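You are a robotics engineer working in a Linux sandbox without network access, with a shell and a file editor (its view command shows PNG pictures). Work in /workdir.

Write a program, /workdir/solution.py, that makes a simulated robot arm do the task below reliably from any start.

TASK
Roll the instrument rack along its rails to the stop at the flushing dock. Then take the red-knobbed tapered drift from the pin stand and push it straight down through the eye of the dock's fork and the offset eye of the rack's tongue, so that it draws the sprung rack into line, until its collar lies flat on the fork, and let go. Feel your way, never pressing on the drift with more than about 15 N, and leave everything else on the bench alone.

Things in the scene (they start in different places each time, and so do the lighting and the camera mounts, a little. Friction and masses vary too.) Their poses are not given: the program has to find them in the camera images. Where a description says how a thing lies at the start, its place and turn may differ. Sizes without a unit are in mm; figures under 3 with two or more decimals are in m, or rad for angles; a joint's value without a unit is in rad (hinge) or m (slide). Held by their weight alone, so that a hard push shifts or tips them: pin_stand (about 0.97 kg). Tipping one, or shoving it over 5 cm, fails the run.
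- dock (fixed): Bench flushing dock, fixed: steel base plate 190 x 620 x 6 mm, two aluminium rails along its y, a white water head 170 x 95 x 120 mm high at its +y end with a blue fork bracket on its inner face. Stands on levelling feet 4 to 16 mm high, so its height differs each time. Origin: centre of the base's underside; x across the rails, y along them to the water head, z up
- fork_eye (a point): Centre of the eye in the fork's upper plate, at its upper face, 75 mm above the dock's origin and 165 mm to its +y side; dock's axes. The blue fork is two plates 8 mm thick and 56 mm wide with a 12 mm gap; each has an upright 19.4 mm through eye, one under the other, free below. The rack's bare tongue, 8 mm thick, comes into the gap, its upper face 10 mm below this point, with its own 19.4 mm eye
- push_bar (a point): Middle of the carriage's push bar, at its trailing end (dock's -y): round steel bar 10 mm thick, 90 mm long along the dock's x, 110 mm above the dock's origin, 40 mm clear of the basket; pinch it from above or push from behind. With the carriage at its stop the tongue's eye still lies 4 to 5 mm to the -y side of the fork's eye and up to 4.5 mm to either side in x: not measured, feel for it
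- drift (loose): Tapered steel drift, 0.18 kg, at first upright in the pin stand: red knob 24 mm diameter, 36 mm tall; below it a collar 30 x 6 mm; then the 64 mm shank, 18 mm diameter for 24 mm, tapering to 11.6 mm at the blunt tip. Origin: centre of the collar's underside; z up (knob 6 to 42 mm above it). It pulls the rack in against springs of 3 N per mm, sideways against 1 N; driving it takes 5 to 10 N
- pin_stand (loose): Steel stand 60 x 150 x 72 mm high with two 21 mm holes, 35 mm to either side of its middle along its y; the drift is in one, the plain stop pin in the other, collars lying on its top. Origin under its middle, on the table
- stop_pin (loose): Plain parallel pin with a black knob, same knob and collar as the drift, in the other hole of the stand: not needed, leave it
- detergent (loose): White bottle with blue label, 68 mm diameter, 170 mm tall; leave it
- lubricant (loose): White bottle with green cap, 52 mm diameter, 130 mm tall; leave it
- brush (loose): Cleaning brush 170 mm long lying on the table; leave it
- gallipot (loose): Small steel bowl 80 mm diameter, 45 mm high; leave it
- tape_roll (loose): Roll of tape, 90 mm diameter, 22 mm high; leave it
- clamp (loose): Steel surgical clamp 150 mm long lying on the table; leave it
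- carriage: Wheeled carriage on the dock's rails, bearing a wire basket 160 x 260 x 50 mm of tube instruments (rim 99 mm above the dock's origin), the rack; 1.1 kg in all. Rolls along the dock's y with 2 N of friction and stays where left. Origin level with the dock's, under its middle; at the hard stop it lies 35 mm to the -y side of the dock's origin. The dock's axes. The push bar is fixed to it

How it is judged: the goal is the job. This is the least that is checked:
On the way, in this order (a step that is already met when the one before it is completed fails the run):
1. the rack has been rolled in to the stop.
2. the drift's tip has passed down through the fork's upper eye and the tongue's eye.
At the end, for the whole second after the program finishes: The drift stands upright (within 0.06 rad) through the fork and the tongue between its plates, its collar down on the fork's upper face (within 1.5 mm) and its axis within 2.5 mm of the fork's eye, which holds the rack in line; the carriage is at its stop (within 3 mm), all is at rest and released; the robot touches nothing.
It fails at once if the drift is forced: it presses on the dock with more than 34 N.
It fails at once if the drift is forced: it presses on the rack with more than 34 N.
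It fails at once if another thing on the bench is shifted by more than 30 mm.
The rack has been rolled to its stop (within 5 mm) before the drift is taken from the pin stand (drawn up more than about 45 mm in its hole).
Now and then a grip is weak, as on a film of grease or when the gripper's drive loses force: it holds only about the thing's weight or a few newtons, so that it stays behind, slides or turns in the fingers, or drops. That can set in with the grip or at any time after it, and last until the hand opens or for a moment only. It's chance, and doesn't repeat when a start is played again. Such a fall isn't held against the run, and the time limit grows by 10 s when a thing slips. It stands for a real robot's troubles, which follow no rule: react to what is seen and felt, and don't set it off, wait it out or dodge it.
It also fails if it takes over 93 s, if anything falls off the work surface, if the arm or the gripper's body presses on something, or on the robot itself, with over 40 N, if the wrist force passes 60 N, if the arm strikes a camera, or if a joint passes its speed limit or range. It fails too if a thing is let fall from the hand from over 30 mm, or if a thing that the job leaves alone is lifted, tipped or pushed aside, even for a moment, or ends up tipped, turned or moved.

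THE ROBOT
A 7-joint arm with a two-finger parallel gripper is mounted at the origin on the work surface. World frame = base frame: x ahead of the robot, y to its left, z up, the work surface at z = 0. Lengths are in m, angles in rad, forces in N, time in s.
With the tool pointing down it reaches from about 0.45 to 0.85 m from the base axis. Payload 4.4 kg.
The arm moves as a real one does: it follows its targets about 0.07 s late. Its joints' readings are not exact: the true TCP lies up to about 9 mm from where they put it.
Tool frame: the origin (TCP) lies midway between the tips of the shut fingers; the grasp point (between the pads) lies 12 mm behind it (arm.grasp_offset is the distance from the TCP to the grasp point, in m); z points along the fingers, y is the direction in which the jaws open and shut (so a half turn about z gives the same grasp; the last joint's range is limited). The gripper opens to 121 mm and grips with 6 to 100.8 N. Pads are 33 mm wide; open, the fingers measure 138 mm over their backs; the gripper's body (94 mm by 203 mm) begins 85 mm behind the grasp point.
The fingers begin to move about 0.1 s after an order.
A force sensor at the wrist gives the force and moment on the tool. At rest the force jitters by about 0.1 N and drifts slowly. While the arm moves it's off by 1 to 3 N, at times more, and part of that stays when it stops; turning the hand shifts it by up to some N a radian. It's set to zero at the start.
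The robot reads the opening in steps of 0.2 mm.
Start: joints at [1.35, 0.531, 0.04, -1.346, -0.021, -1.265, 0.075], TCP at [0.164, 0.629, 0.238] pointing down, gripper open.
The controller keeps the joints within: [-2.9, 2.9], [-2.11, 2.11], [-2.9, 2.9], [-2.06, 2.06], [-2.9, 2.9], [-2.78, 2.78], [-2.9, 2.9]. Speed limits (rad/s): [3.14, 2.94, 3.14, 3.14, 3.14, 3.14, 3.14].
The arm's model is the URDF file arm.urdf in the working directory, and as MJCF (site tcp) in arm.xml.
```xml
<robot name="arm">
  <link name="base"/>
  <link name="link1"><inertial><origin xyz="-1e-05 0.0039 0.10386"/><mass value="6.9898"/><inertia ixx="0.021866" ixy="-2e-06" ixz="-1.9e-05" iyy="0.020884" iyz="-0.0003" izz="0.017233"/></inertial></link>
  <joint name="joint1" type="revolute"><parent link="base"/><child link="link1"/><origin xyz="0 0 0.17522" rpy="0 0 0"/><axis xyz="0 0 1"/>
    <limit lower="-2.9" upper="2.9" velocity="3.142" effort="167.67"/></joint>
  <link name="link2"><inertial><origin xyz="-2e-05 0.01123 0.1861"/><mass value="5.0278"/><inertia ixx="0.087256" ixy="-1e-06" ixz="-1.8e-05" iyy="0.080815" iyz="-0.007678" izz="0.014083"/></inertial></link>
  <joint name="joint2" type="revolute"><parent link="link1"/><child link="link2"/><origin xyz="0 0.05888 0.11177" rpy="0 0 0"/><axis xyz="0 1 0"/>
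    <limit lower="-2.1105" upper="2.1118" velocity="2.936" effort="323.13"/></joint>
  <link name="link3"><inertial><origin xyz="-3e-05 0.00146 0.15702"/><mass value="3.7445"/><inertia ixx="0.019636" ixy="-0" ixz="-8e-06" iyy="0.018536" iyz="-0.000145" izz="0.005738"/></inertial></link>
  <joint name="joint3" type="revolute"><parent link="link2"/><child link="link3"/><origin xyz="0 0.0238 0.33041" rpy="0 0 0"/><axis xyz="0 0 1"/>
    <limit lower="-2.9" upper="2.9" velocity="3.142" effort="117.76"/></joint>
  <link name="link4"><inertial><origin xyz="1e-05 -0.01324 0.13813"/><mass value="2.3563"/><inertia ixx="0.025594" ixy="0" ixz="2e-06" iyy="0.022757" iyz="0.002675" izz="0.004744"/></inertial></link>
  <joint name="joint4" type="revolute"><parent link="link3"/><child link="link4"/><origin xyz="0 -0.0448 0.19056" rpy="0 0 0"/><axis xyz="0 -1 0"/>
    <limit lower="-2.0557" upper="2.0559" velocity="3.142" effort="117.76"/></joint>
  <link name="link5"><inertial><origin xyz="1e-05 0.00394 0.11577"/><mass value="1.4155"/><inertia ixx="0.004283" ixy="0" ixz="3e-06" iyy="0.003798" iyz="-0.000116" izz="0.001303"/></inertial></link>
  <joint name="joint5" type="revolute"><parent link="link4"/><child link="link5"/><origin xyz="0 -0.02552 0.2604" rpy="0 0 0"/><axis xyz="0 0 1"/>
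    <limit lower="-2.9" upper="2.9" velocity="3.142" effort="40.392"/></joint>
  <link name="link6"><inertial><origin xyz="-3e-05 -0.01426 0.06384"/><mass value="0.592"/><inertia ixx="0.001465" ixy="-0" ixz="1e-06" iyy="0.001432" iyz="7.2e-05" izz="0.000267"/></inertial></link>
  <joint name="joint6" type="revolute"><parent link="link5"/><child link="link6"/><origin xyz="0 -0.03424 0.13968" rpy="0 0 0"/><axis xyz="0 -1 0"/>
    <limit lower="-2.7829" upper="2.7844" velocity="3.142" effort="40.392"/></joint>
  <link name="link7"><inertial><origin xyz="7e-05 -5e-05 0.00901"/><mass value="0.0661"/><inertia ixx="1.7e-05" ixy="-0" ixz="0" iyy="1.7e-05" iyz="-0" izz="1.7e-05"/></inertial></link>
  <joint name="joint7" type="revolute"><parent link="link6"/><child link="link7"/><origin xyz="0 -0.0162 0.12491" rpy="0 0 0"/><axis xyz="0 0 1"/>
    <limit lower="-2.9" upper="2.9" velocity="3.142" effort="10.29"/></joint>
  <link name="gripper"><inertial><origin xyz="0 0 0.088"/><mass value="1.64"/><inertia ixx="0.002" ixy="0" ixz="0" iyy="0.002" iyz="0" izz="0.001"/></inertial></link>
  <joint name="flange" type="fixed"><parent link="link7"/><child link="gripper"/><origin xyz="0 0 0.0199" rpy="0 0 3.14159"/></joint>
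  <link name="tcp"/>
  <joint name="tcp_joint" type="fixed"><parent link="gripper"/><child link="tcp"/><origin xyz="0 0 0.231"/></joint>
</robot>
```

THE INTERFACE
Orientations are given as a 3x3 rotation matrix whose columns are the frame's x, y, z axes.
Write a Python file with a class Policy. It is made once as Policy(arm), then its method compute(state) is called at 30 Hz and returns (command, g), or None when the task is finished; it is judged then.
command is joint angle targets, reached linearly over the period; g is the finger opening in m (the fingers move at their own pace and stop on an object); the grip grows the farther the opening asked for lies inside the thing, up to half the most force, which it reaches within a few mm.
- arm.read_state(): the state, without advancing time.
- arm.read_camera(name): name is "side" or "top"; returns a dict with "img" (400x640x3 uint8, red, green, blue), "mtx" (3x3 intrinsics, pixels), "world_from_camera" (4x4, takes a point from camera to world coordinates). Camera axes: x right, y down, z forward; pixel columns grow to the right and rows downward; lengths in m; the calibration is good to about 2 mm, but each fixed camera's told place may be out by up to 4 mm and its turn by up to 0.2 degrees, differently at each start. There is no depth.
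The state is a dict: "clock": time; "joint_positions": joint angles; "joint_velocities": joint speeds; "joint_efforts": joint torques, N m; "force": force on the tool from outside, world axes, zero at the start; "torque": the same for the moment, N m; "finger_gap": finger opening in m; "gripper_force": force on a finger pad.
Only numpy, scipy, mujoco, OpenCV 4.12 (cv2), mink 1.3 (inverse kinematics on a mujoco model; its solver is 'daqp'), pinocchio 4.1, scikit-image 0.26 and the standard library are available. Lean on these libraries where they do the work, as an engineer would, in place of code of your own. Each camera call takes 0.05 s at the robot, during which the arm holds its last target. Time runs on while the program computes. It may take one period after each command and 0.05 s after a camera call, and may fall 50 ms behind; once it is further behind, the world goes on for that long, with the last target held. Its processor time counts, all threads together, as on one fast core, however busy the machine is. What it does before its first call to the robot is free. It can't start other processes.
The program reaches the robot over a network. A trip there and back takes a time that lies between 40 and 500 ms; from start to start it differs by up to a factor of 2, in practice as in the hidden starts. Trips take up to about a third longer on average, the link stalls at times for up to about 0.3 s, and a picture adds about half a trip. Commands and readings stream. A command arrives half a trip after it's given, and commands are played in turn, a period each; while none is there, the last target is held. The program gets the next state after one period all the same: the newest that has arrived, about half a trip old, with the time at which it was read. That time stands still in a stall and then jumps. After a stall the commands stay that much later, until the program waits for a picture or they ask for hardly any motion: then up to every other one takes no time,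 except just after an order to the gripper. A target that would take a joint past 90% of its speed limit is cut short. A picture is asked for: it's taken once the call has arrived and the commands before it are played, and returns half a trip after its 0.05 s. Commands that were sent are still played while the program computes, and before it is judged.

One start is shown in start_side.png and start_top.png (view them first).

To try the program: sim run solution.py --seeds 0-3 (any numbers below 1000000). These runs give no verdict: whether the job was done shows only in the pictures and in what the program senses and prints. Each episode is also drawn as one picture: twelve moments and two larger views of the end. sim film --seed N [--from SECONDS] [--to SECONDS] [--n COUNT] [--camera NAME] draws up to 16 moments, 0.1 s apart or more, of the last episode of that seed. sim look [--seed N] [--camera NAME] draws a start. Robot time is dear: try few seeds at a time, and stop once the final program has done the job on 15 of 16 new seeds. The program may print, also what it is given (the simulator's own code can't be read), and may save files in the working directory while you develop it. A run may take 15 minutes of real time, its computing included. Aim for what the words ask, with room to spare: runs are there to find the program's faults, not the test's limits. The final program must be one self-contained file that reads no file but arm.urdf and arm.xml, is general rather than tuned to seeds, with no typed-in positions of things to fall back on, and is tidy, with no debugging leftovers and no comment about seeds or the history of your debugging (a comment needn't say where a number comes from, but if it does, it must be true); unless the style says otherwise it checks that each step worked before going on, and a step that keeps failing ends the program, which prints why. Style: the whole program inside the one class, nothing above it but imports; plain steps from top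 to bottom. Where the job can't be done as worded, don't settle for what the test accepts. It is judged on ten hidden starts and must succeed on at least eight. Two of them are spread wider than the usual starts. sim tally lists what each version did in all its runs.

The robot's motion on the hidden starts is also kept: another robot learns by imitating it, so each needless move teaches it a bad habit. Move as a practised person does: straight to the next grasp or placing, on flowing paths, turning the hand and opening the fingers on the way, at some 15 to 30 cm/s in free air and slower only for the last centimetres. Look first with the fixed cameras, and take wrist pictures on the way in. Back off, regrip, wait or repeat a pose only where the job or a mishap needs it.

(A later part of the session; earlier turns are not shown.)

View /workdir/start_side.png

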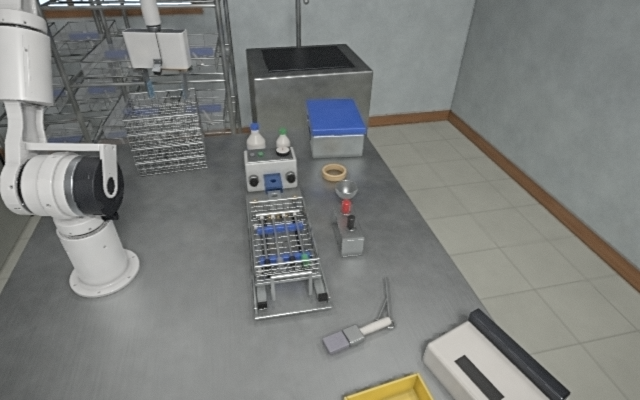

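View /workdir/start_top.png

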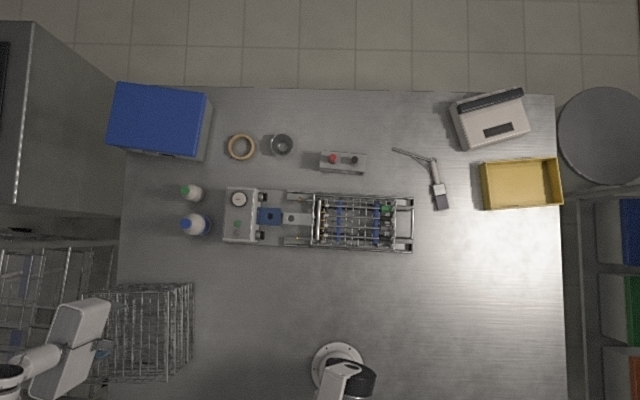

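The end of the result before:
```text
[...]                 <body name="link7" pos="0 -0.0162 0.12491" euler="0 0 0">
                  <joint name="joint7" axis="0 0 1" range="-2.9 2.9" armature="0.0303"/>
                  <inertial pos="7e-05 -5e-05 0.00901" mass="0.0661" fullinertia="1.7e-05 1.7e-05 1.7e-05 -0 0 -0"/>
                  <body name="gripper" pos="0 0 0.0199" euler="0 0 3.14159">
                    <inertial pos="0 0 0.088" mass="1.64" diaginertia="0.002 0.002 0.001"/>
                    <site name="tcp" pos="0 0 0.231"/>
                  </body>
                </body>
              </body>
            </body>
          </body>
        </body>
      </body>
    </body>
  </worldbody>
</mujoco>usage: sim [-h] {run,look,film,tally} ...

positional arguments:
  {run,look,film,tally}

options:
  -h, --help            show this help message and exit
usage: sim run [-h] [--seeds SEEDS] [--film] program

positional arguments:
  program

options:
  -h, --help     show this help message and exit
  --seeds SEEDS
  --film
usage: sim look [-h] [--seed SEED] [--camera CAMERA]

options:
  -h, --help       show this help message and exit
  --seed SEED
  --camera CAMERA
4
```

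```bash
cd /workdir; sim look --seed 1; sim look --seed 2 --camera top; ls -la pics; sim tally; sim film --help; python -c "
import cv2
for n in ['top','side']:
    im=cv2.imread(f'start_{n}.png'); print(im.shape)
    c=im[130:270,200:440] if n=='top' else im[130:330,200:400]
    cv2.imwrite(f'/tmp/{n}.png',cv2.resize(c,None,fx=5,fy=5,interpolation=cv2.INTER_CUBIC))
"
```

View /tmp/top.png

View /tmp/side.png

```text
picture: /workdir/pics/look_1.png
picture: /workdir/pics/look_2.png
total 680
drwxr-xr-x 2 agent agent   4096 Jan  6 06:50 .
drwxr-xr-x 3 agent agent   4096 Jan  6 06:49 ..
-rw-r--r-- 1 agent agent 336392 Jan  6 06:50 look_1.png
-rw-r--r-- 1 agent agent 346388 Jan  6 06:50 look_2.png
no runs yet
usage: sim film [-h] [--seed SEED] [--from START] [--to STOP] [--n N]
                [--camera CAMERA]

options:
  -h, --help       show this help message and exit
  --seed SEED
  --from START
  --to STOP
  --n N
  --camera CAMERA
(400, 640, 3)
(400, 640, 3)
```

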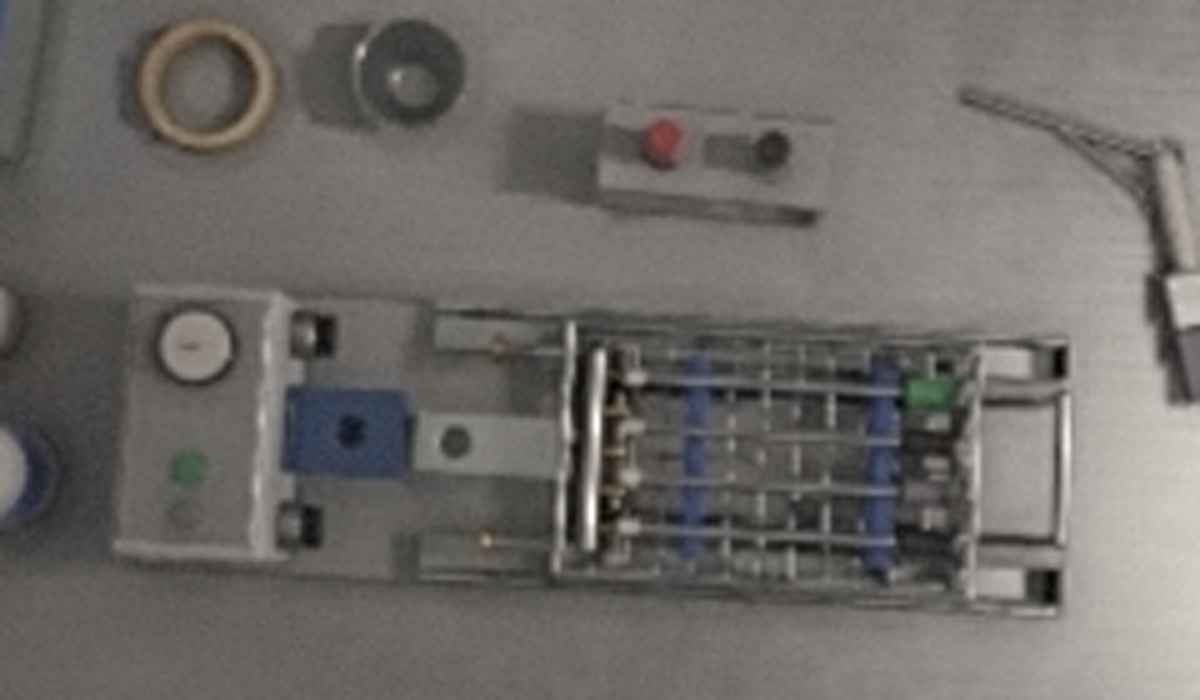

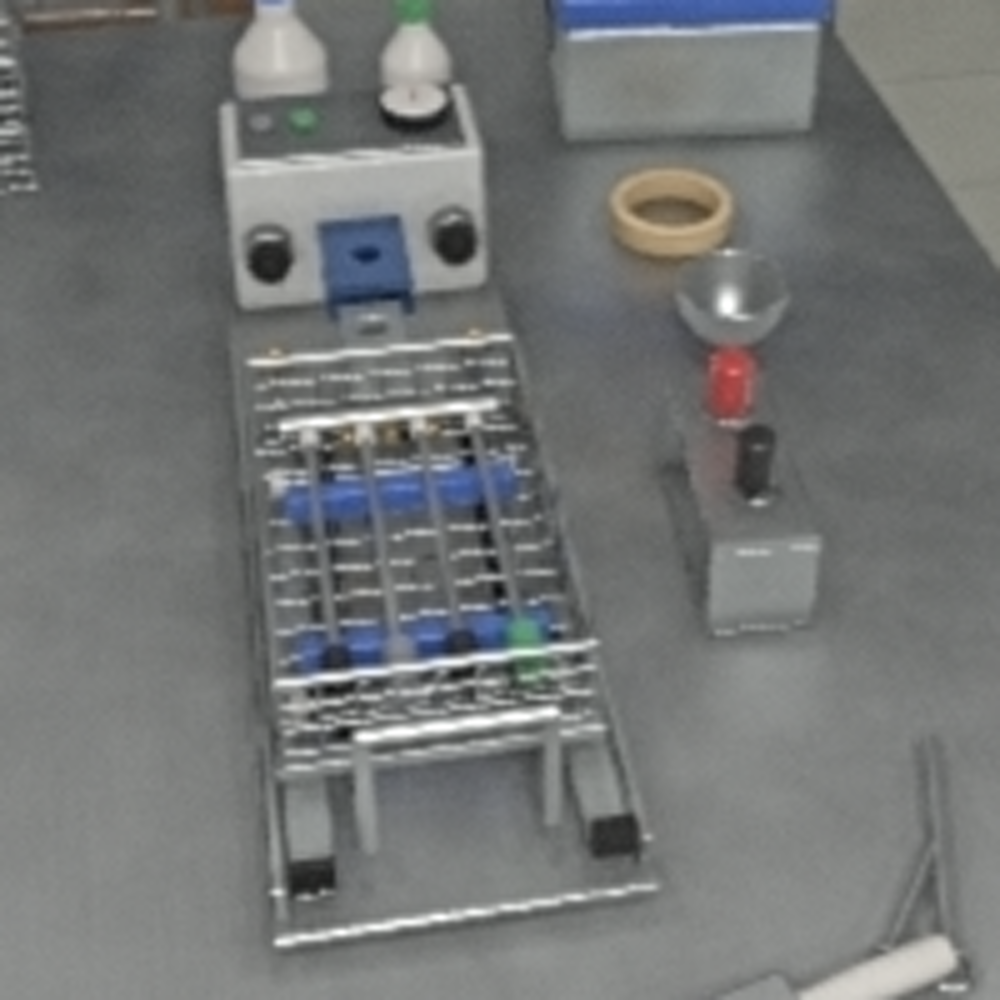

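```bash
cd /workdir; mkdir -p data; cat > grab.py <<'E'
import numpy as np, pickle, time, os
class Policy:
    def __init__(s, arm):
        s.arm=arm
    def compute(s, st):
        d={'st':st}
        for n in ('top','side'):
            d[n]=s.arm.read_camera(n)
            print(n, s.arm.read_state()['clock'])
        k=len(os.listdir('/workdir/data'))
        pickle.dump(d,open(f'/workdir/data/{time.time():.3f}.pkl','wb'))
        np.set_printoptions(precision=4,suppress=True)
        print(st, d['top']['mtx'], d['top']['world_from_camera'], d['side']['mtx'], d['side']['world_from_camera'], [a for a in dir(s.arm) if a[0]!='_'], s.arm.grasp_offset)
        return None
E
time sim run grab.py --seeds 0-1; ls data pics
```

```text
seed 0: ran (1.54 s)
  peaks (forces smoothed over 0.04 s; joint_speed as a share of its limit): {'wrist_N': 0.02, 'joint_speed': 0.0}
  printed:
    top 0.1
    side 0.2167
    {'clock': 0.0, 'joint_positions': array([ 1.3503,  0.5319,  0.0404, -1.3458, -0.0213, -1.265 ,  0.0754]), 'joint_velocities': array([-0.0014, -0.0005, -0.0011,  0.0002,  0.0006,  0.0025,  0.0001]), 'joint_efforts': array([ -0.021 , -46.7099,  -2.2128,  18.0676,  -1.0529,  -0.0729,
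             0.0201]), 'force': array([0., 0., 0.]), 'torque': array([-0.0029, -0.0019, -0.0044]), 'gripper_force': 0.0, 'finger_gap': 0.121} [[393.3201   0.     319.2193]
     [  0.     393.3201 192.2214]
     [  0.       0.       1.    ]] [[ 0.0124 -0.9916  0.1287  0.4215]
     [-0.9999 -0.0124  0.0013  0.0715]
     [ 0.0003 -0.1288 -0.9917  1.3583]
     [ 0.      0.      0.      1.    ]] [[390.8535   0.     316.7577]
     [  0.     390.8535 200.4491]
     [  0.       0.       1.    ]] [[ 0.9675 -0.159   0.1965  0.3612]
     [-0.2526 -0.5756  0.7778 -0.829 ]
     [-0.0106 -0.8021 -0.597   0.7884]
     [ 0.      0.      0.      1.    ]] ['Unreachable', 'grasp_offset', 'read_camera', 'read_state'] 0.0115
seed 1: ran (1.61 s)
  peaks (forces smoothed over 0.04 s; joint_speed as a share of its limit): {'wrist_N': 0.02, 'joint_speed': 0.0}
  printed:
    top 0.1167
    side 0.275
    {'clock': 0.0, 'joint_positions': array([ 1.3503,  0.5319,  0.0404, -1.3458, -0.0213, -1.265 ,  0.0754]), 'joint_velocities': array([-0.0012,  0.    ,  0.0015,  0.0013,  0.0008,  0.0015,  0.0005]), 'joint_efforts': array([ -0.0181, -46.688 ,  -2.2023,  18.0937,  -1.0334,  -0.0644,
             0.0198]), 'force': array([0., 0., 0.]), 'torque': array([ 0.0044, -0.01  ,  0.003 ]), 'gripper_force': 0.0, 'finger_gap': 0.121} [[393.3201   0.     319.2193]
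     [  0.     393.3201 192.2214]
     [  0.       0.       1.    ]] [[ 0.0141 -0.9911  0.1326  0.4234]
     [-0.9996 -0.0173 -0.0226  0.0915]
     [ 0.0247 -0.1322 -0.9909  1.3417]
     [ 0.      0.      0.      1.    ]] [[390.8535   0.     316.7577]
     [  0.     390.8535 200.4491]
     [  0.       0.       1.    ]] [[ 0.9769 -0.13    0.1698  0.3776]
     [-0.2138 -0.5729  0.7912 -0.8314]
     [-0.0056 -0.8092 -0.5875  0.784 ]
     [ 0.      0.      0.      1.    ]] ['Unreachable', 'grasp_offset', 'read_camera', 'read_state'] 0.0115
2 run
data:
1799218251.692.pkl
1799218262.744.pkl

pics:
look_1.png
look_2.png

real	0m26.931s
user	0m0.058s
sys	0m0.023s
```

```bash
cd /workdir; sed -i '/print(/d' grab.py; time sim run grab.py --seeds 2-19 | grep -c ran; python -c "
import cv2,pickle,glob,numpy as np
fs=sorted(glob.glob('data/*.pkl'))
for n in ['top','side']:
    ims=[]
    for i,f in enumerate(fs):
        im=pickle.load(open(f,'rb'))[n]['img'][:,:,::-1]
        c=(im[70:330,130:530] if n=='top' else im[100:360,110:510]).copy()
        cv2.putText(c,str(i),(5,20),0,.7,(0,255,255),2); ims.append(c)
    cv2.imwrite(f'/tmp/{n}.png',np.vstack([np.hstack(ims[i:i+4]) for i in range(0,20,4)]))
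"
```

View /tmp/top.png

View /tmp/side.png

```text
18

real	1m55.017s
user	0m0.061s
sys	0m0.022s
```

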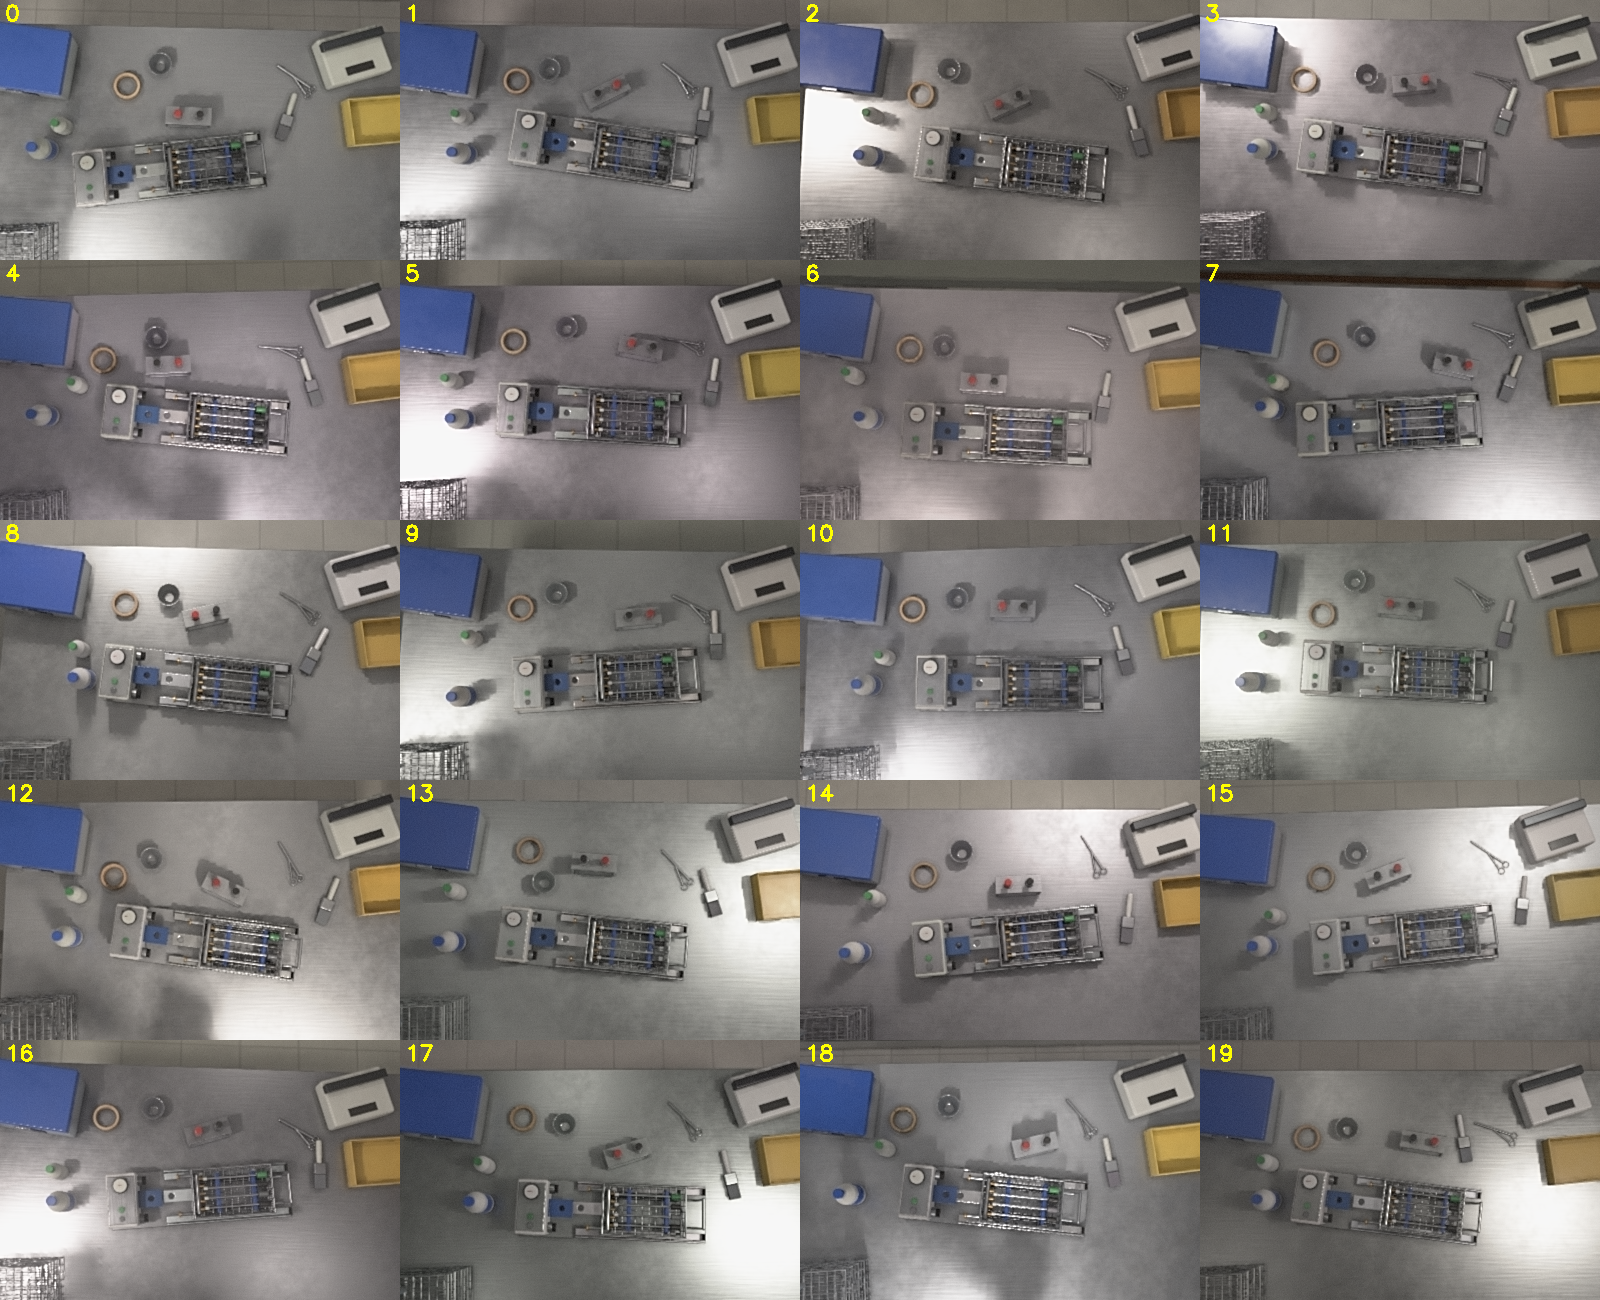

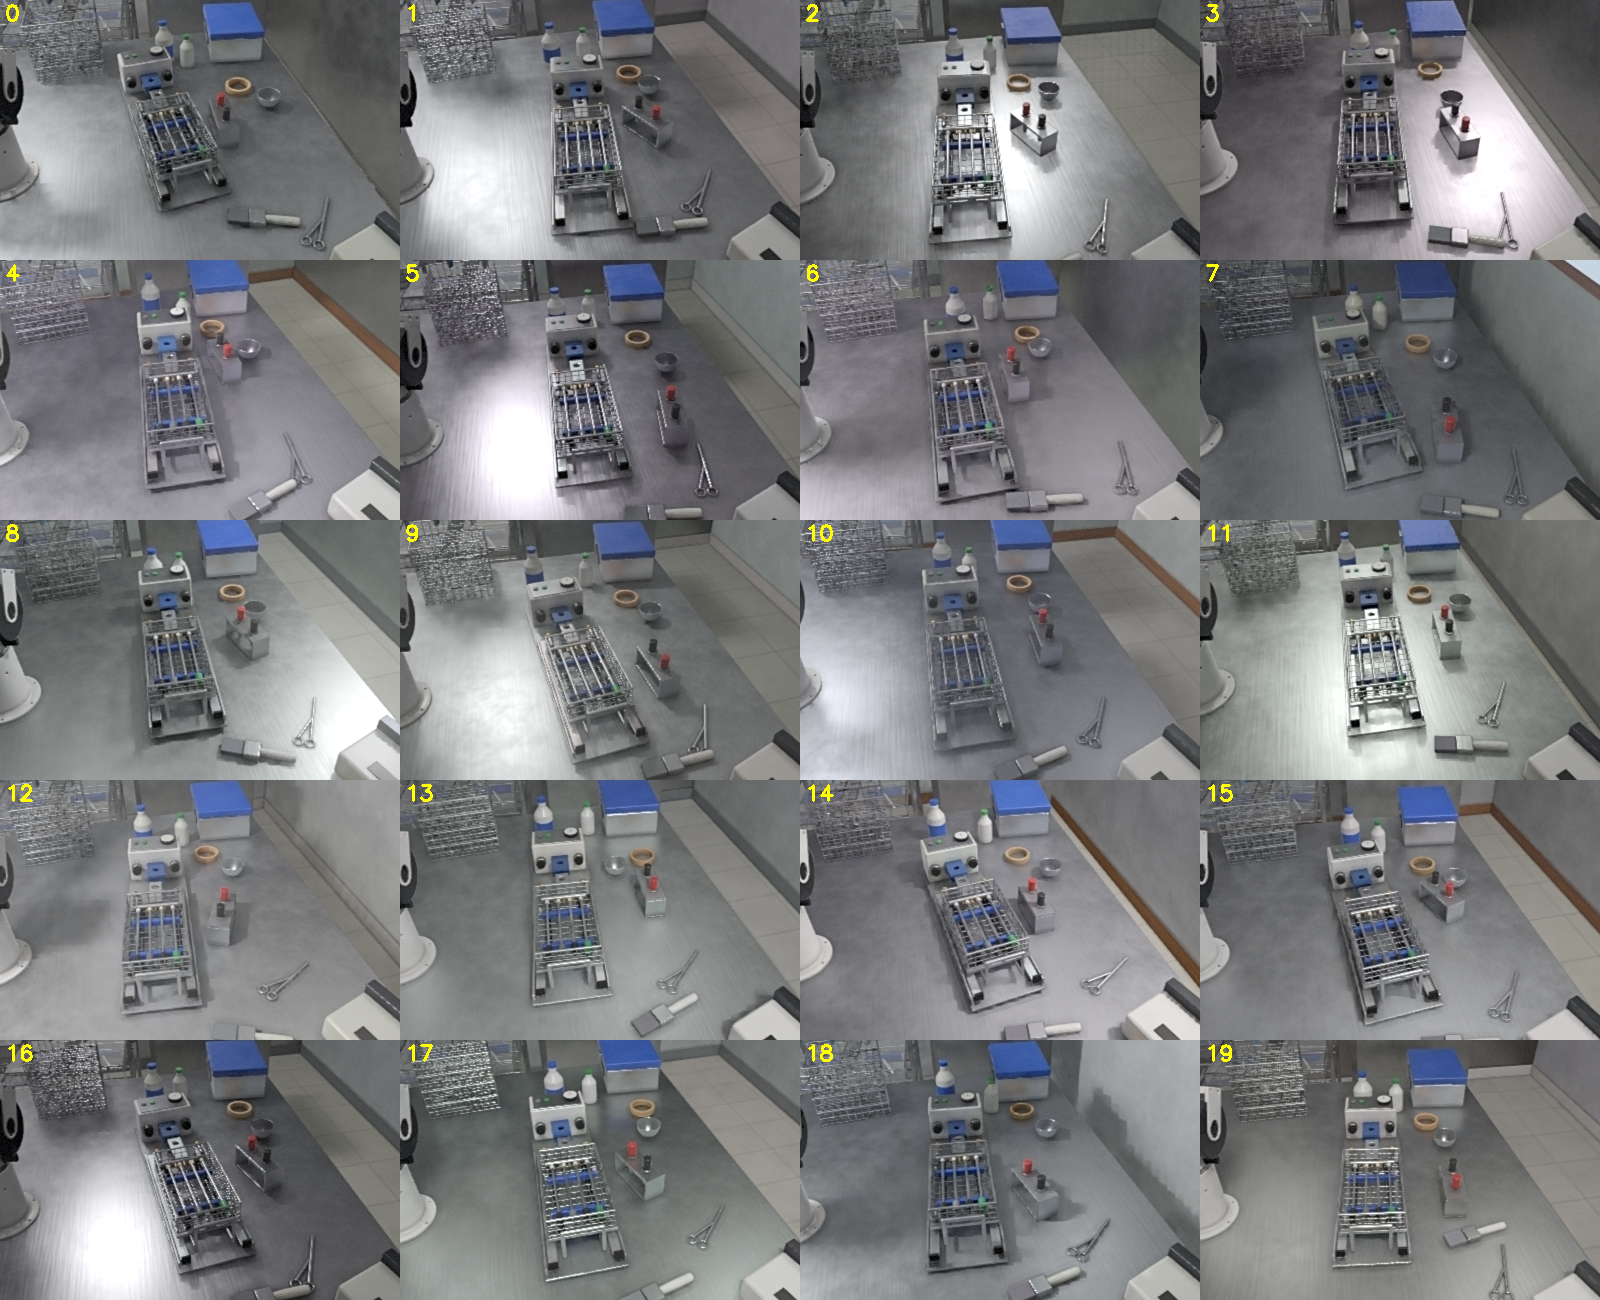

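```bash
cd /workdir; cat > /tmp/v.py <<'E'
import cv2,pickle,glob,numpy as np
D=[pickle.load(open(f,'rb')) for f in sorted(glob.glob('/workdir/data/*.pkl'))]
def proj(c,P):
    T=c['world_from_camera']; p=(np.asarray(P)-T[:3,3])@T[:3,:3]@c['mtx'].T; return p[...,:2]/p[...,2:]
def back(c,uv,z):
    T=c['world_from_camera']; d=T[:3,:3]@np.linalg.solve(c['mtx'],[*uv,1]); return T[:3,3]+d*(z-T[2,3])/d[2]
def blue(im):
    f=im.astype(np.float32); return (f[...,2]-f[...,0])/(f[...,2]+f[...,0]+20)
def red(im):
    f=im.astype(np.float32); m=np.maximum(f[...,1],f[...,2]);return (f[...,0]-m)/(f[...,0]+m+20)
E
cat > /tmp/a.py <<'E'
from v import *
rows=[]
for i in [0,2,3,6,7,11,14,18]:
    d=D[i]; r=[]
    for n in ['top','side']:
        c=d[n]; im=c['img']
        u,v=proj(c,[.6,0.05,.08]).astype(int)
        cr=im[v-60:v+60,u-100:u+100] if n=='top' else im[v-50:v+70,u-50:u+70]
        b=np.clip(blue(cr)*500,0,255); rr=np.clip(red(cr)*500,0,255)
        r+= [cr[...,::-1],np.dstack([b,b*.8,rr]).astype(np.uint8)]
    rows.append(np.hstack(r))
cv2.imwrite('/tmp/a.png',cv2.resize(np.vstack(rows),None,fx=2.5,fy=2.5,interpolation=cv2.INTER_NEAREST))
im=cv2.imread('/workdir/start_side.png')[0:130,100:220]; im2=cv2.imread('/workdir/start_top.png')[270:400,20:140]
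cv2.imwrite('/tmp/b.png',cv2.resize(np.hstack([im,im2]),None,fx=6,fy=6,interpolation=cv2.INTER_CUBIC))
import mujoco
m=mujoco.MjModel.from_xml_path('/workdir/arm.xml');d=mujoco.MjData(m);d.qpos[:]=D[0]['st']['joint_positions'];mujoco.mj_forward(m,d);print(d.site_xpos,d.site_xmat.reshape(3,3))
E
cd /tmp; python a.py
```

View /tmp/a.png

View /tmp/b.png

```text
[[0.16371358 0.62900572 0.23801278]] [[ 2.51932115e-01  9.67744857e-01 -3.16877851e-04]
 [ 9.67744644e-01 -2.51932275e-01 -6.58078259e-04]
 [-7.16683609e-04 -1.40865795e-04 -9.99999733e-01]]
```

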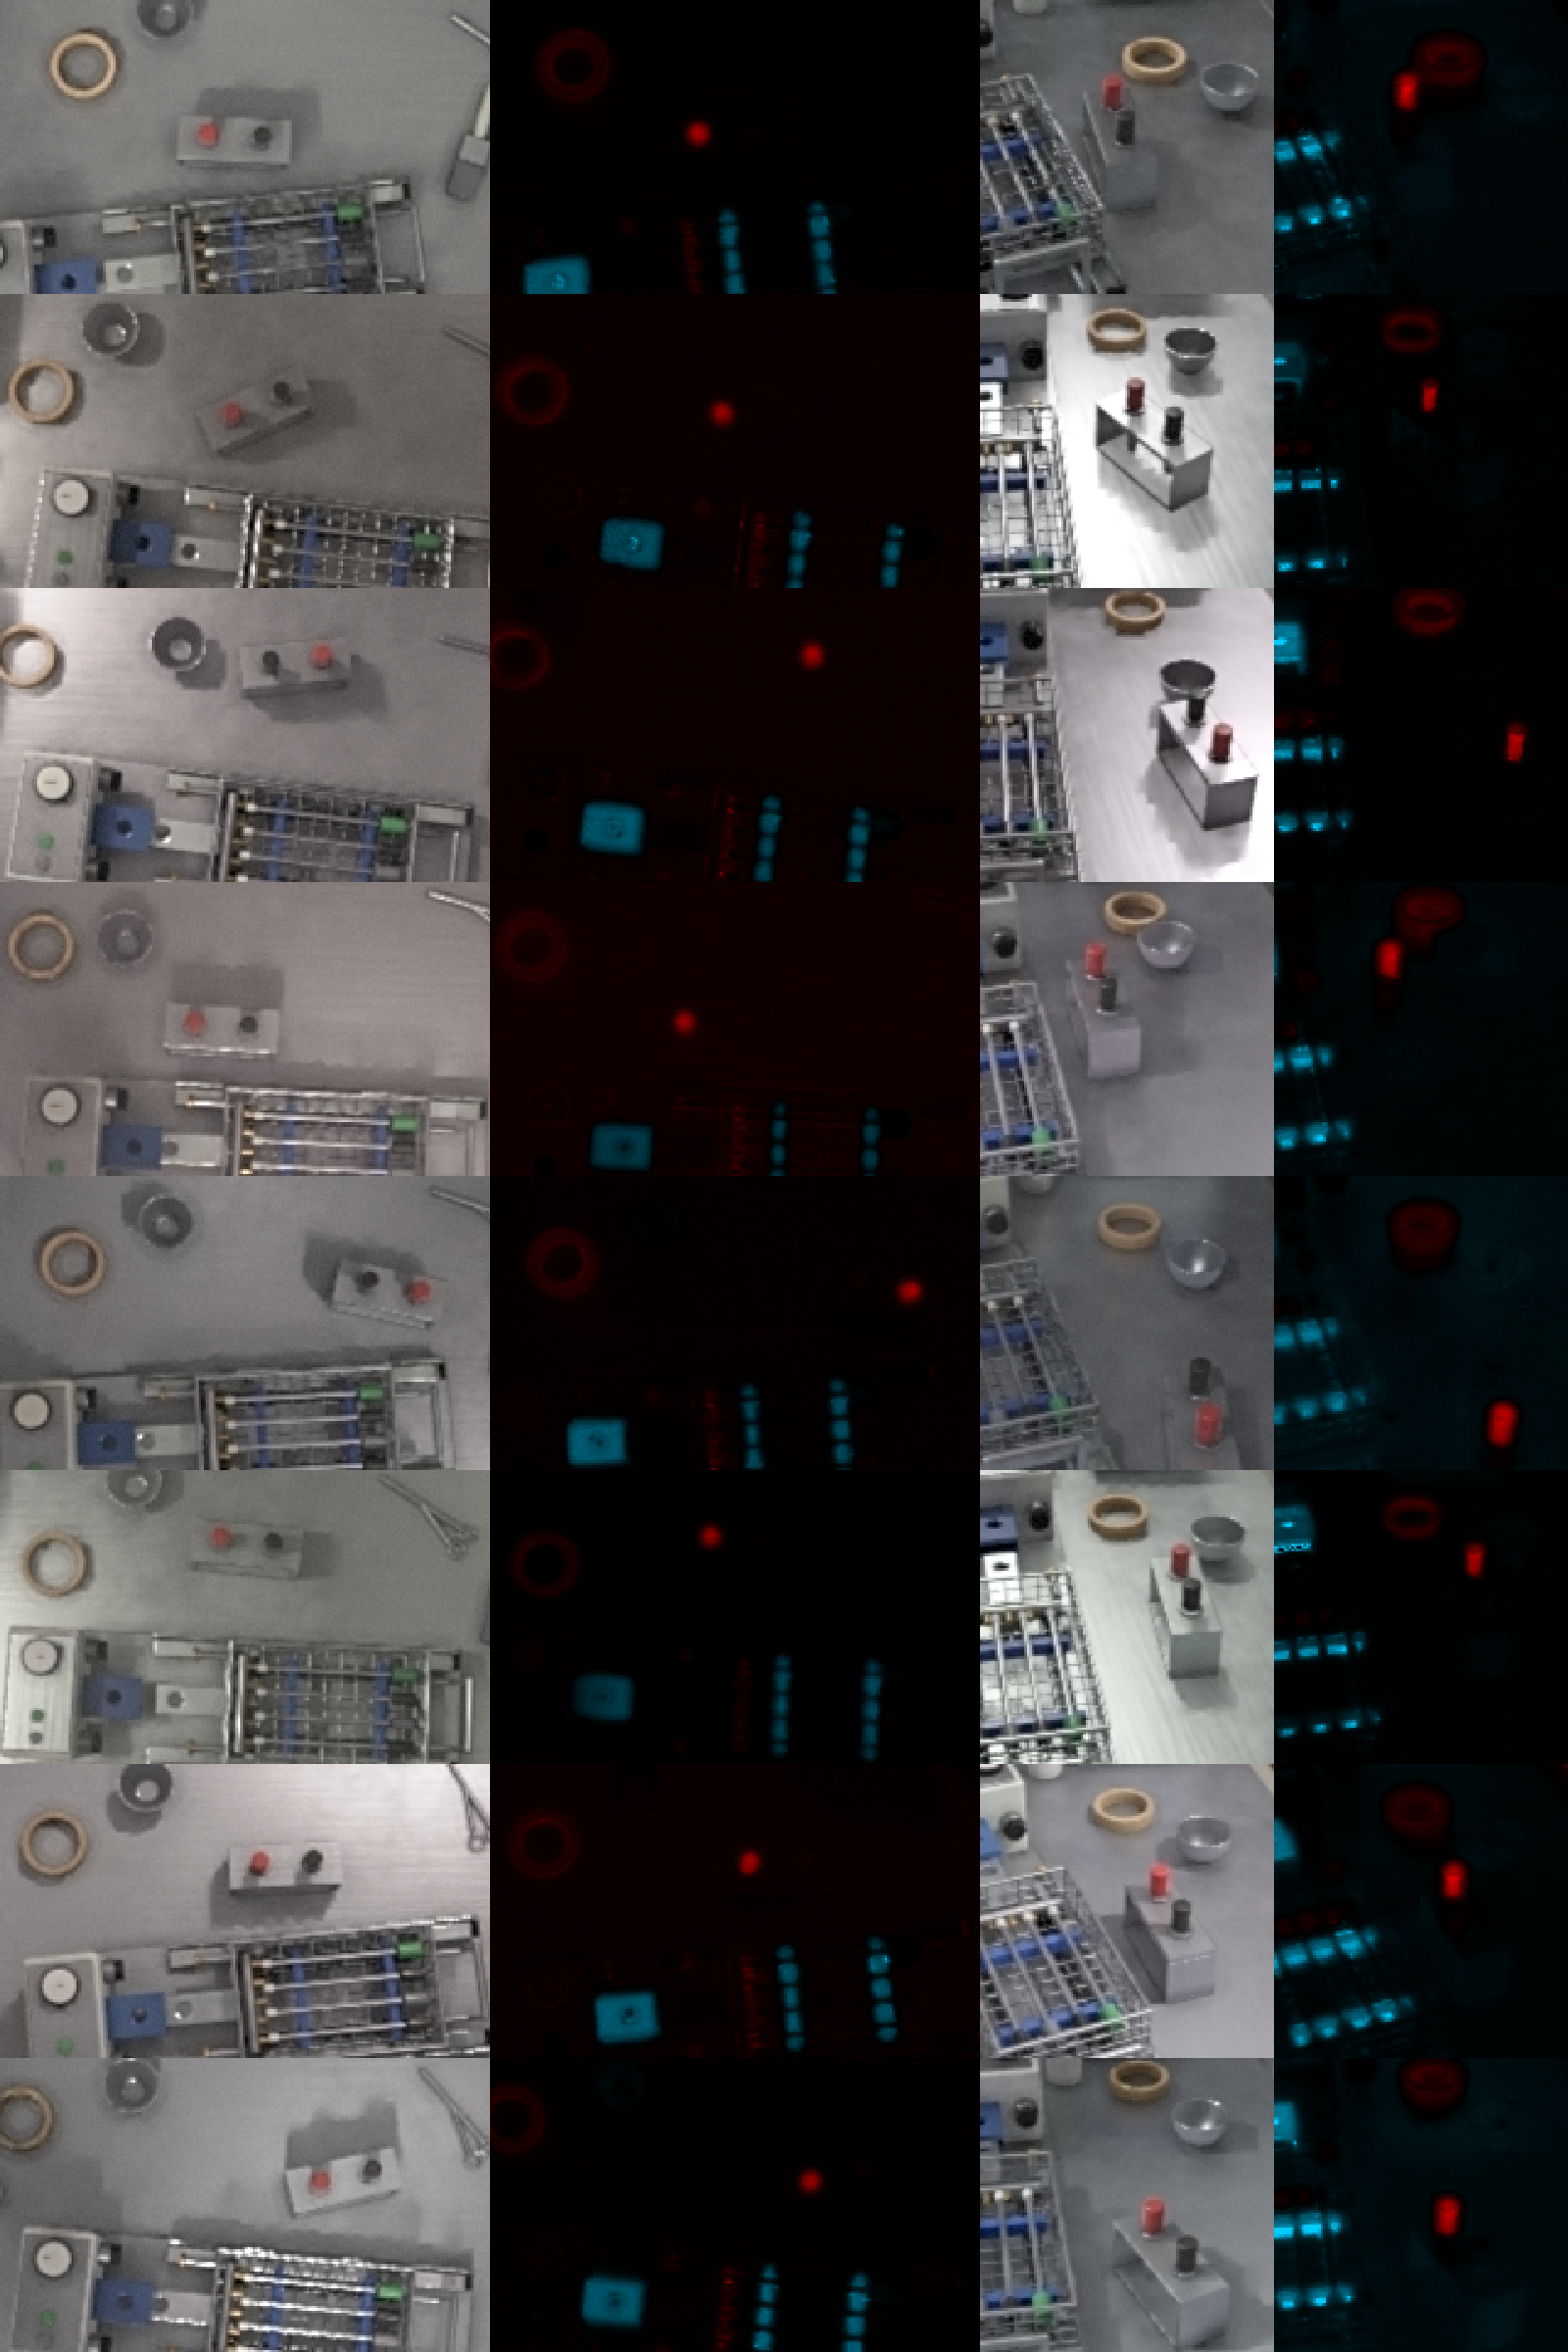

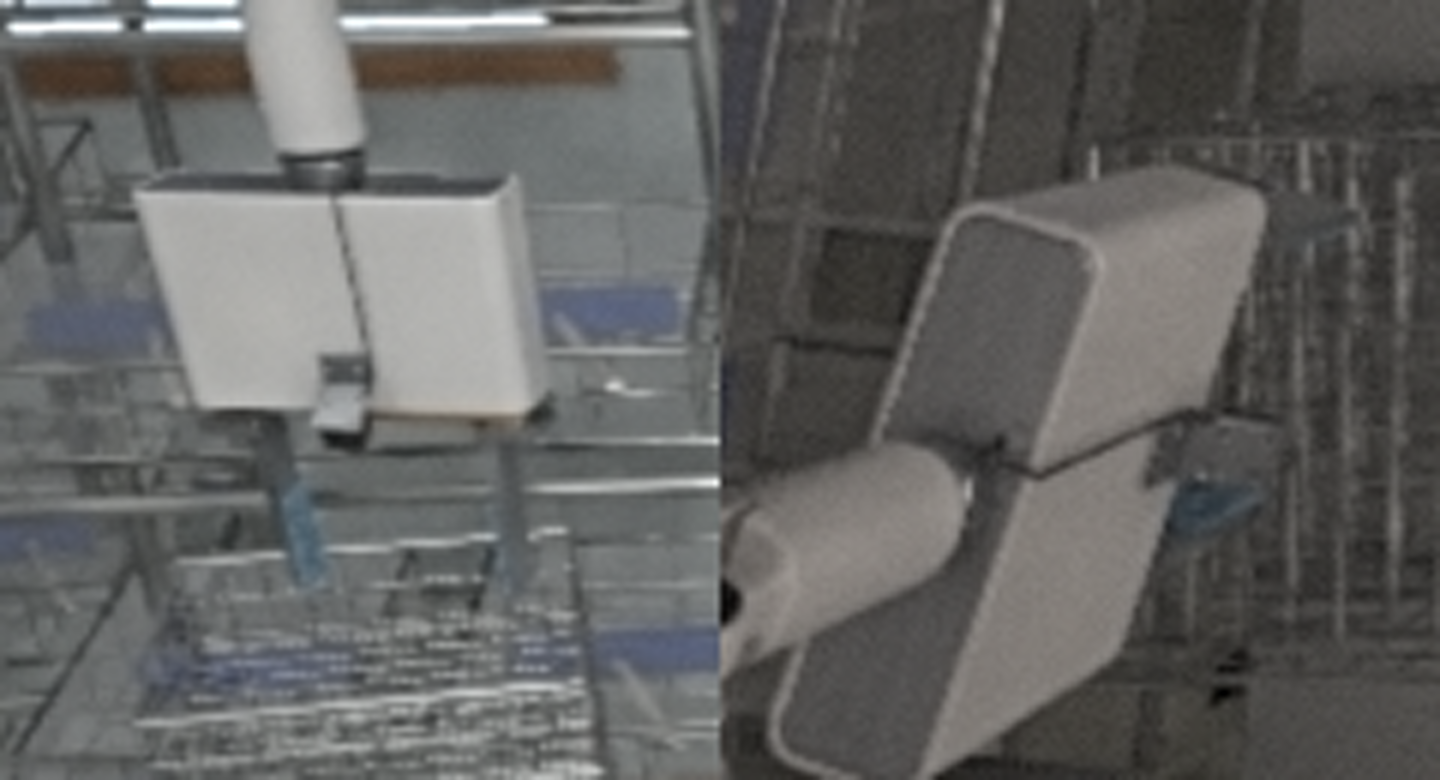

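```bash
cd /tmp; cat >> v.py <<'E'
def rect(c,img,O,yaw,xs,ys):
    X,Y=np.meshgrid(xs,ys); ex=np.array([np.cos(yaw),np.sin(yaw),0]); ey=np.array([-ex[1],ex[0],0])
    uv=proj(c,O+X[...,None]*ex+Y[...,None]*ey).astype(np.float32)
    return cv2.remap(img,uv[...,0],uv[...,1],cv2.INTER_CUBIC)
def coarse(c):
    xs=np.arange(.25,.95,.002); ys=np.arange(-.5,.6,.002)
    b=rect(c,blue(c['img']),np.array([0,0,.085]),0,xs,ys); b-=np.median(b)
    m=cv2.morphologyEx((b>.09).astype(np.uint8),cv2.MORPH_CLOSE,np.ones((7,7)))
    out=[]
    for k in cv2.findContours(m,cv2.RETR_EXTERNAL,cv2.CHAIN_APPROX_NONE)[0]:
        (u,v),s,a=cv2.minAreaRect(k)
        if max(s)>8: out.append((xs[0]+u*.002,ys[0]+v*.002,min(s)*2,max(s)*2))
    return np.array(out)
E
cat > a.py <<'E'
from v import *
np.set_printoptions(precision=3,suppress=True,linewidth=200)
T=[];S=[]
for i,d in enumerate(D):
    o=coarse(d['top'])
    st=o[(o[:,3]>100)&(o[:,2]<35)]; st=st[np.argsort(st[:,1])]
    f=o[(o[:,2]>45)&(o[:,2]<75)&(o[:,3]<100)]; f=f[np.argmin(np.linalg.norm(f[:,:2]-st[-1,:2],axis=1))]
    v=f[:2]-st[0,:2]; yaw=np.arctan2(-v[0],v[1])
    print(i,f,st.ravel(),round(yaw,3),np.linalg.norm(st[:,:2]-f[:2],axis=1))
    if i<10:
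      T.append(rect(d['top'],d['top']['img'],np.array([*f[:2],.085]),yaw,np.arange(-.1,.1,.001),np.arange(.16,-.52,-.001)))
      S.append(rect(d['side'],d['side']['img'],np.array([*f[:2],.085]),yaw,np.arange(-.1,.1,.001),np.arange(.16,-.52,-.001)))
cv2.imwrite('a.png',np.vstack([np.hstack(T),np.hstack(S)])[...,::-1])
E
python a.py
```

View /tmp/a.png

```text
0 [ 0.423  0.279 62.508 82.873] [  0.466  -0.064  25.543 129.39    0.453   0.054  23.815 131.229] 0.126 [0.346 0.227]
1 [ 0.524  0.184 65.102 80.227] [  0.479  -0.14   27.082 127.532   0.496  -0.023  26.476 129.985] -0.137 [0.327 0.209]
2 [ 0.47   0.188 62.47  78.766] [  0.429  -0.146  24.5   130.963   0.444  -0.029  26.279 133.17 ] -0.121 [0.336 0.218]
3 [ 0.477  0.217 65.005 81.663] [  0.441  -0.11   24.359 130.659   0.455   0.011  26.016 130.948] -0.111 [0.329 0.207]
4 [ 0.507  0.204 64.842 79.736] [  0.466  -0.132  27.935 133.143   0.484  -0.013  22.784 132.732] -0.122 [0.339 0.218]
5 [ 0.489  0.221 66.    86.   ] [  0.465  -0.134  26.844 130.691   0.471  -0.015  26.139 134.452] -0.067 [0.356 0.237]
6 [ 0.447  0.197 54.    74.   ] [  0.436  -0.123  20.053 124.252   0.439  -0.005  16.264 126.17 ] -0.034 [0.32  0.202]
7 [ 0.44   0.234 60.814 76.494] [  0.463  -0.092  23.419 126.894   0.453   0.026  22.238 126.844] 0.071 [0.327 0.209]
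8 [ 0.48   0.23  62.402 84.979] [  0.451  -0.12   26.242 135.032   0.459  -0.     25.31  134.526] -0.083 [0.351 0.231]
9 [ 0.474  0.19  60.    80.   ] [  0.499  -0.14   24.282 126.667   0.49   -0.021  24.333 128.887] 0.076 [0.331 0.211]
10 [ 0.463  0.2   58.    76.   ] [  0.449  -0.135  22.469 126.132   0.454  -0.016  22.045 132.217] -0.041 [0.336 0.216]
11 [ 0.496  0.226 56.    68.   ] [  0.474  -0.127  22.285 128.138   0.483  -0.008  20.196 126.479] -0.062 [0.354 0.234]
12 [ 0.461  0.202 61.943 81.459] [  0.409  -0.149  28.689 132.233   0.423  -0.031  25.949 132.194] -0.147 [0.355 0.235]
13 [ 0.462  0.234 58.087 81.498] [  0.435  -0.108  26.537 134.679   0.446   0.01   24.469 132.541] -0.078 [0.343 0.225]
14 [ 0.462  0.195 62.063 81.498] [  0.499  -0.138  28.869 130.909   0.488  -0.018  24.353 133.055] 0.11 [0.335 0.214]
15 [ 0.468  0.19  55.682 76.236] [  0.498  -0.151  18.963 128.624   0.489  -0.032  20.348 130.636] 0.087 [0.342 0.223]
16 [ 0.463  0.197 58.    74.   ] [  0.499  -0.138  24.99  126.904   0.488  -0.02   22.856 128.543] 0.107 [0.337 0.218]
17 [ 0.45   0.184 60.301 78.555] [  0.437  -0.15   25.931 133.935   0.445  -0.034  24.    130.   ] -0.039 [0.334 0.218]
18 [ 0.479  0.218 60.457 77.398] [  0.44   -0.103  28.776 134.454   0.454   0.017  22.891 133.221] -0.121 [0.323 0.202]
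19 [ 0.48   0.233 58.048 80.871] [  0.442  -0.111  22.488 125.176   0.456   0.009  22.036 124.642] -0.111 [0.346 0.225]
```

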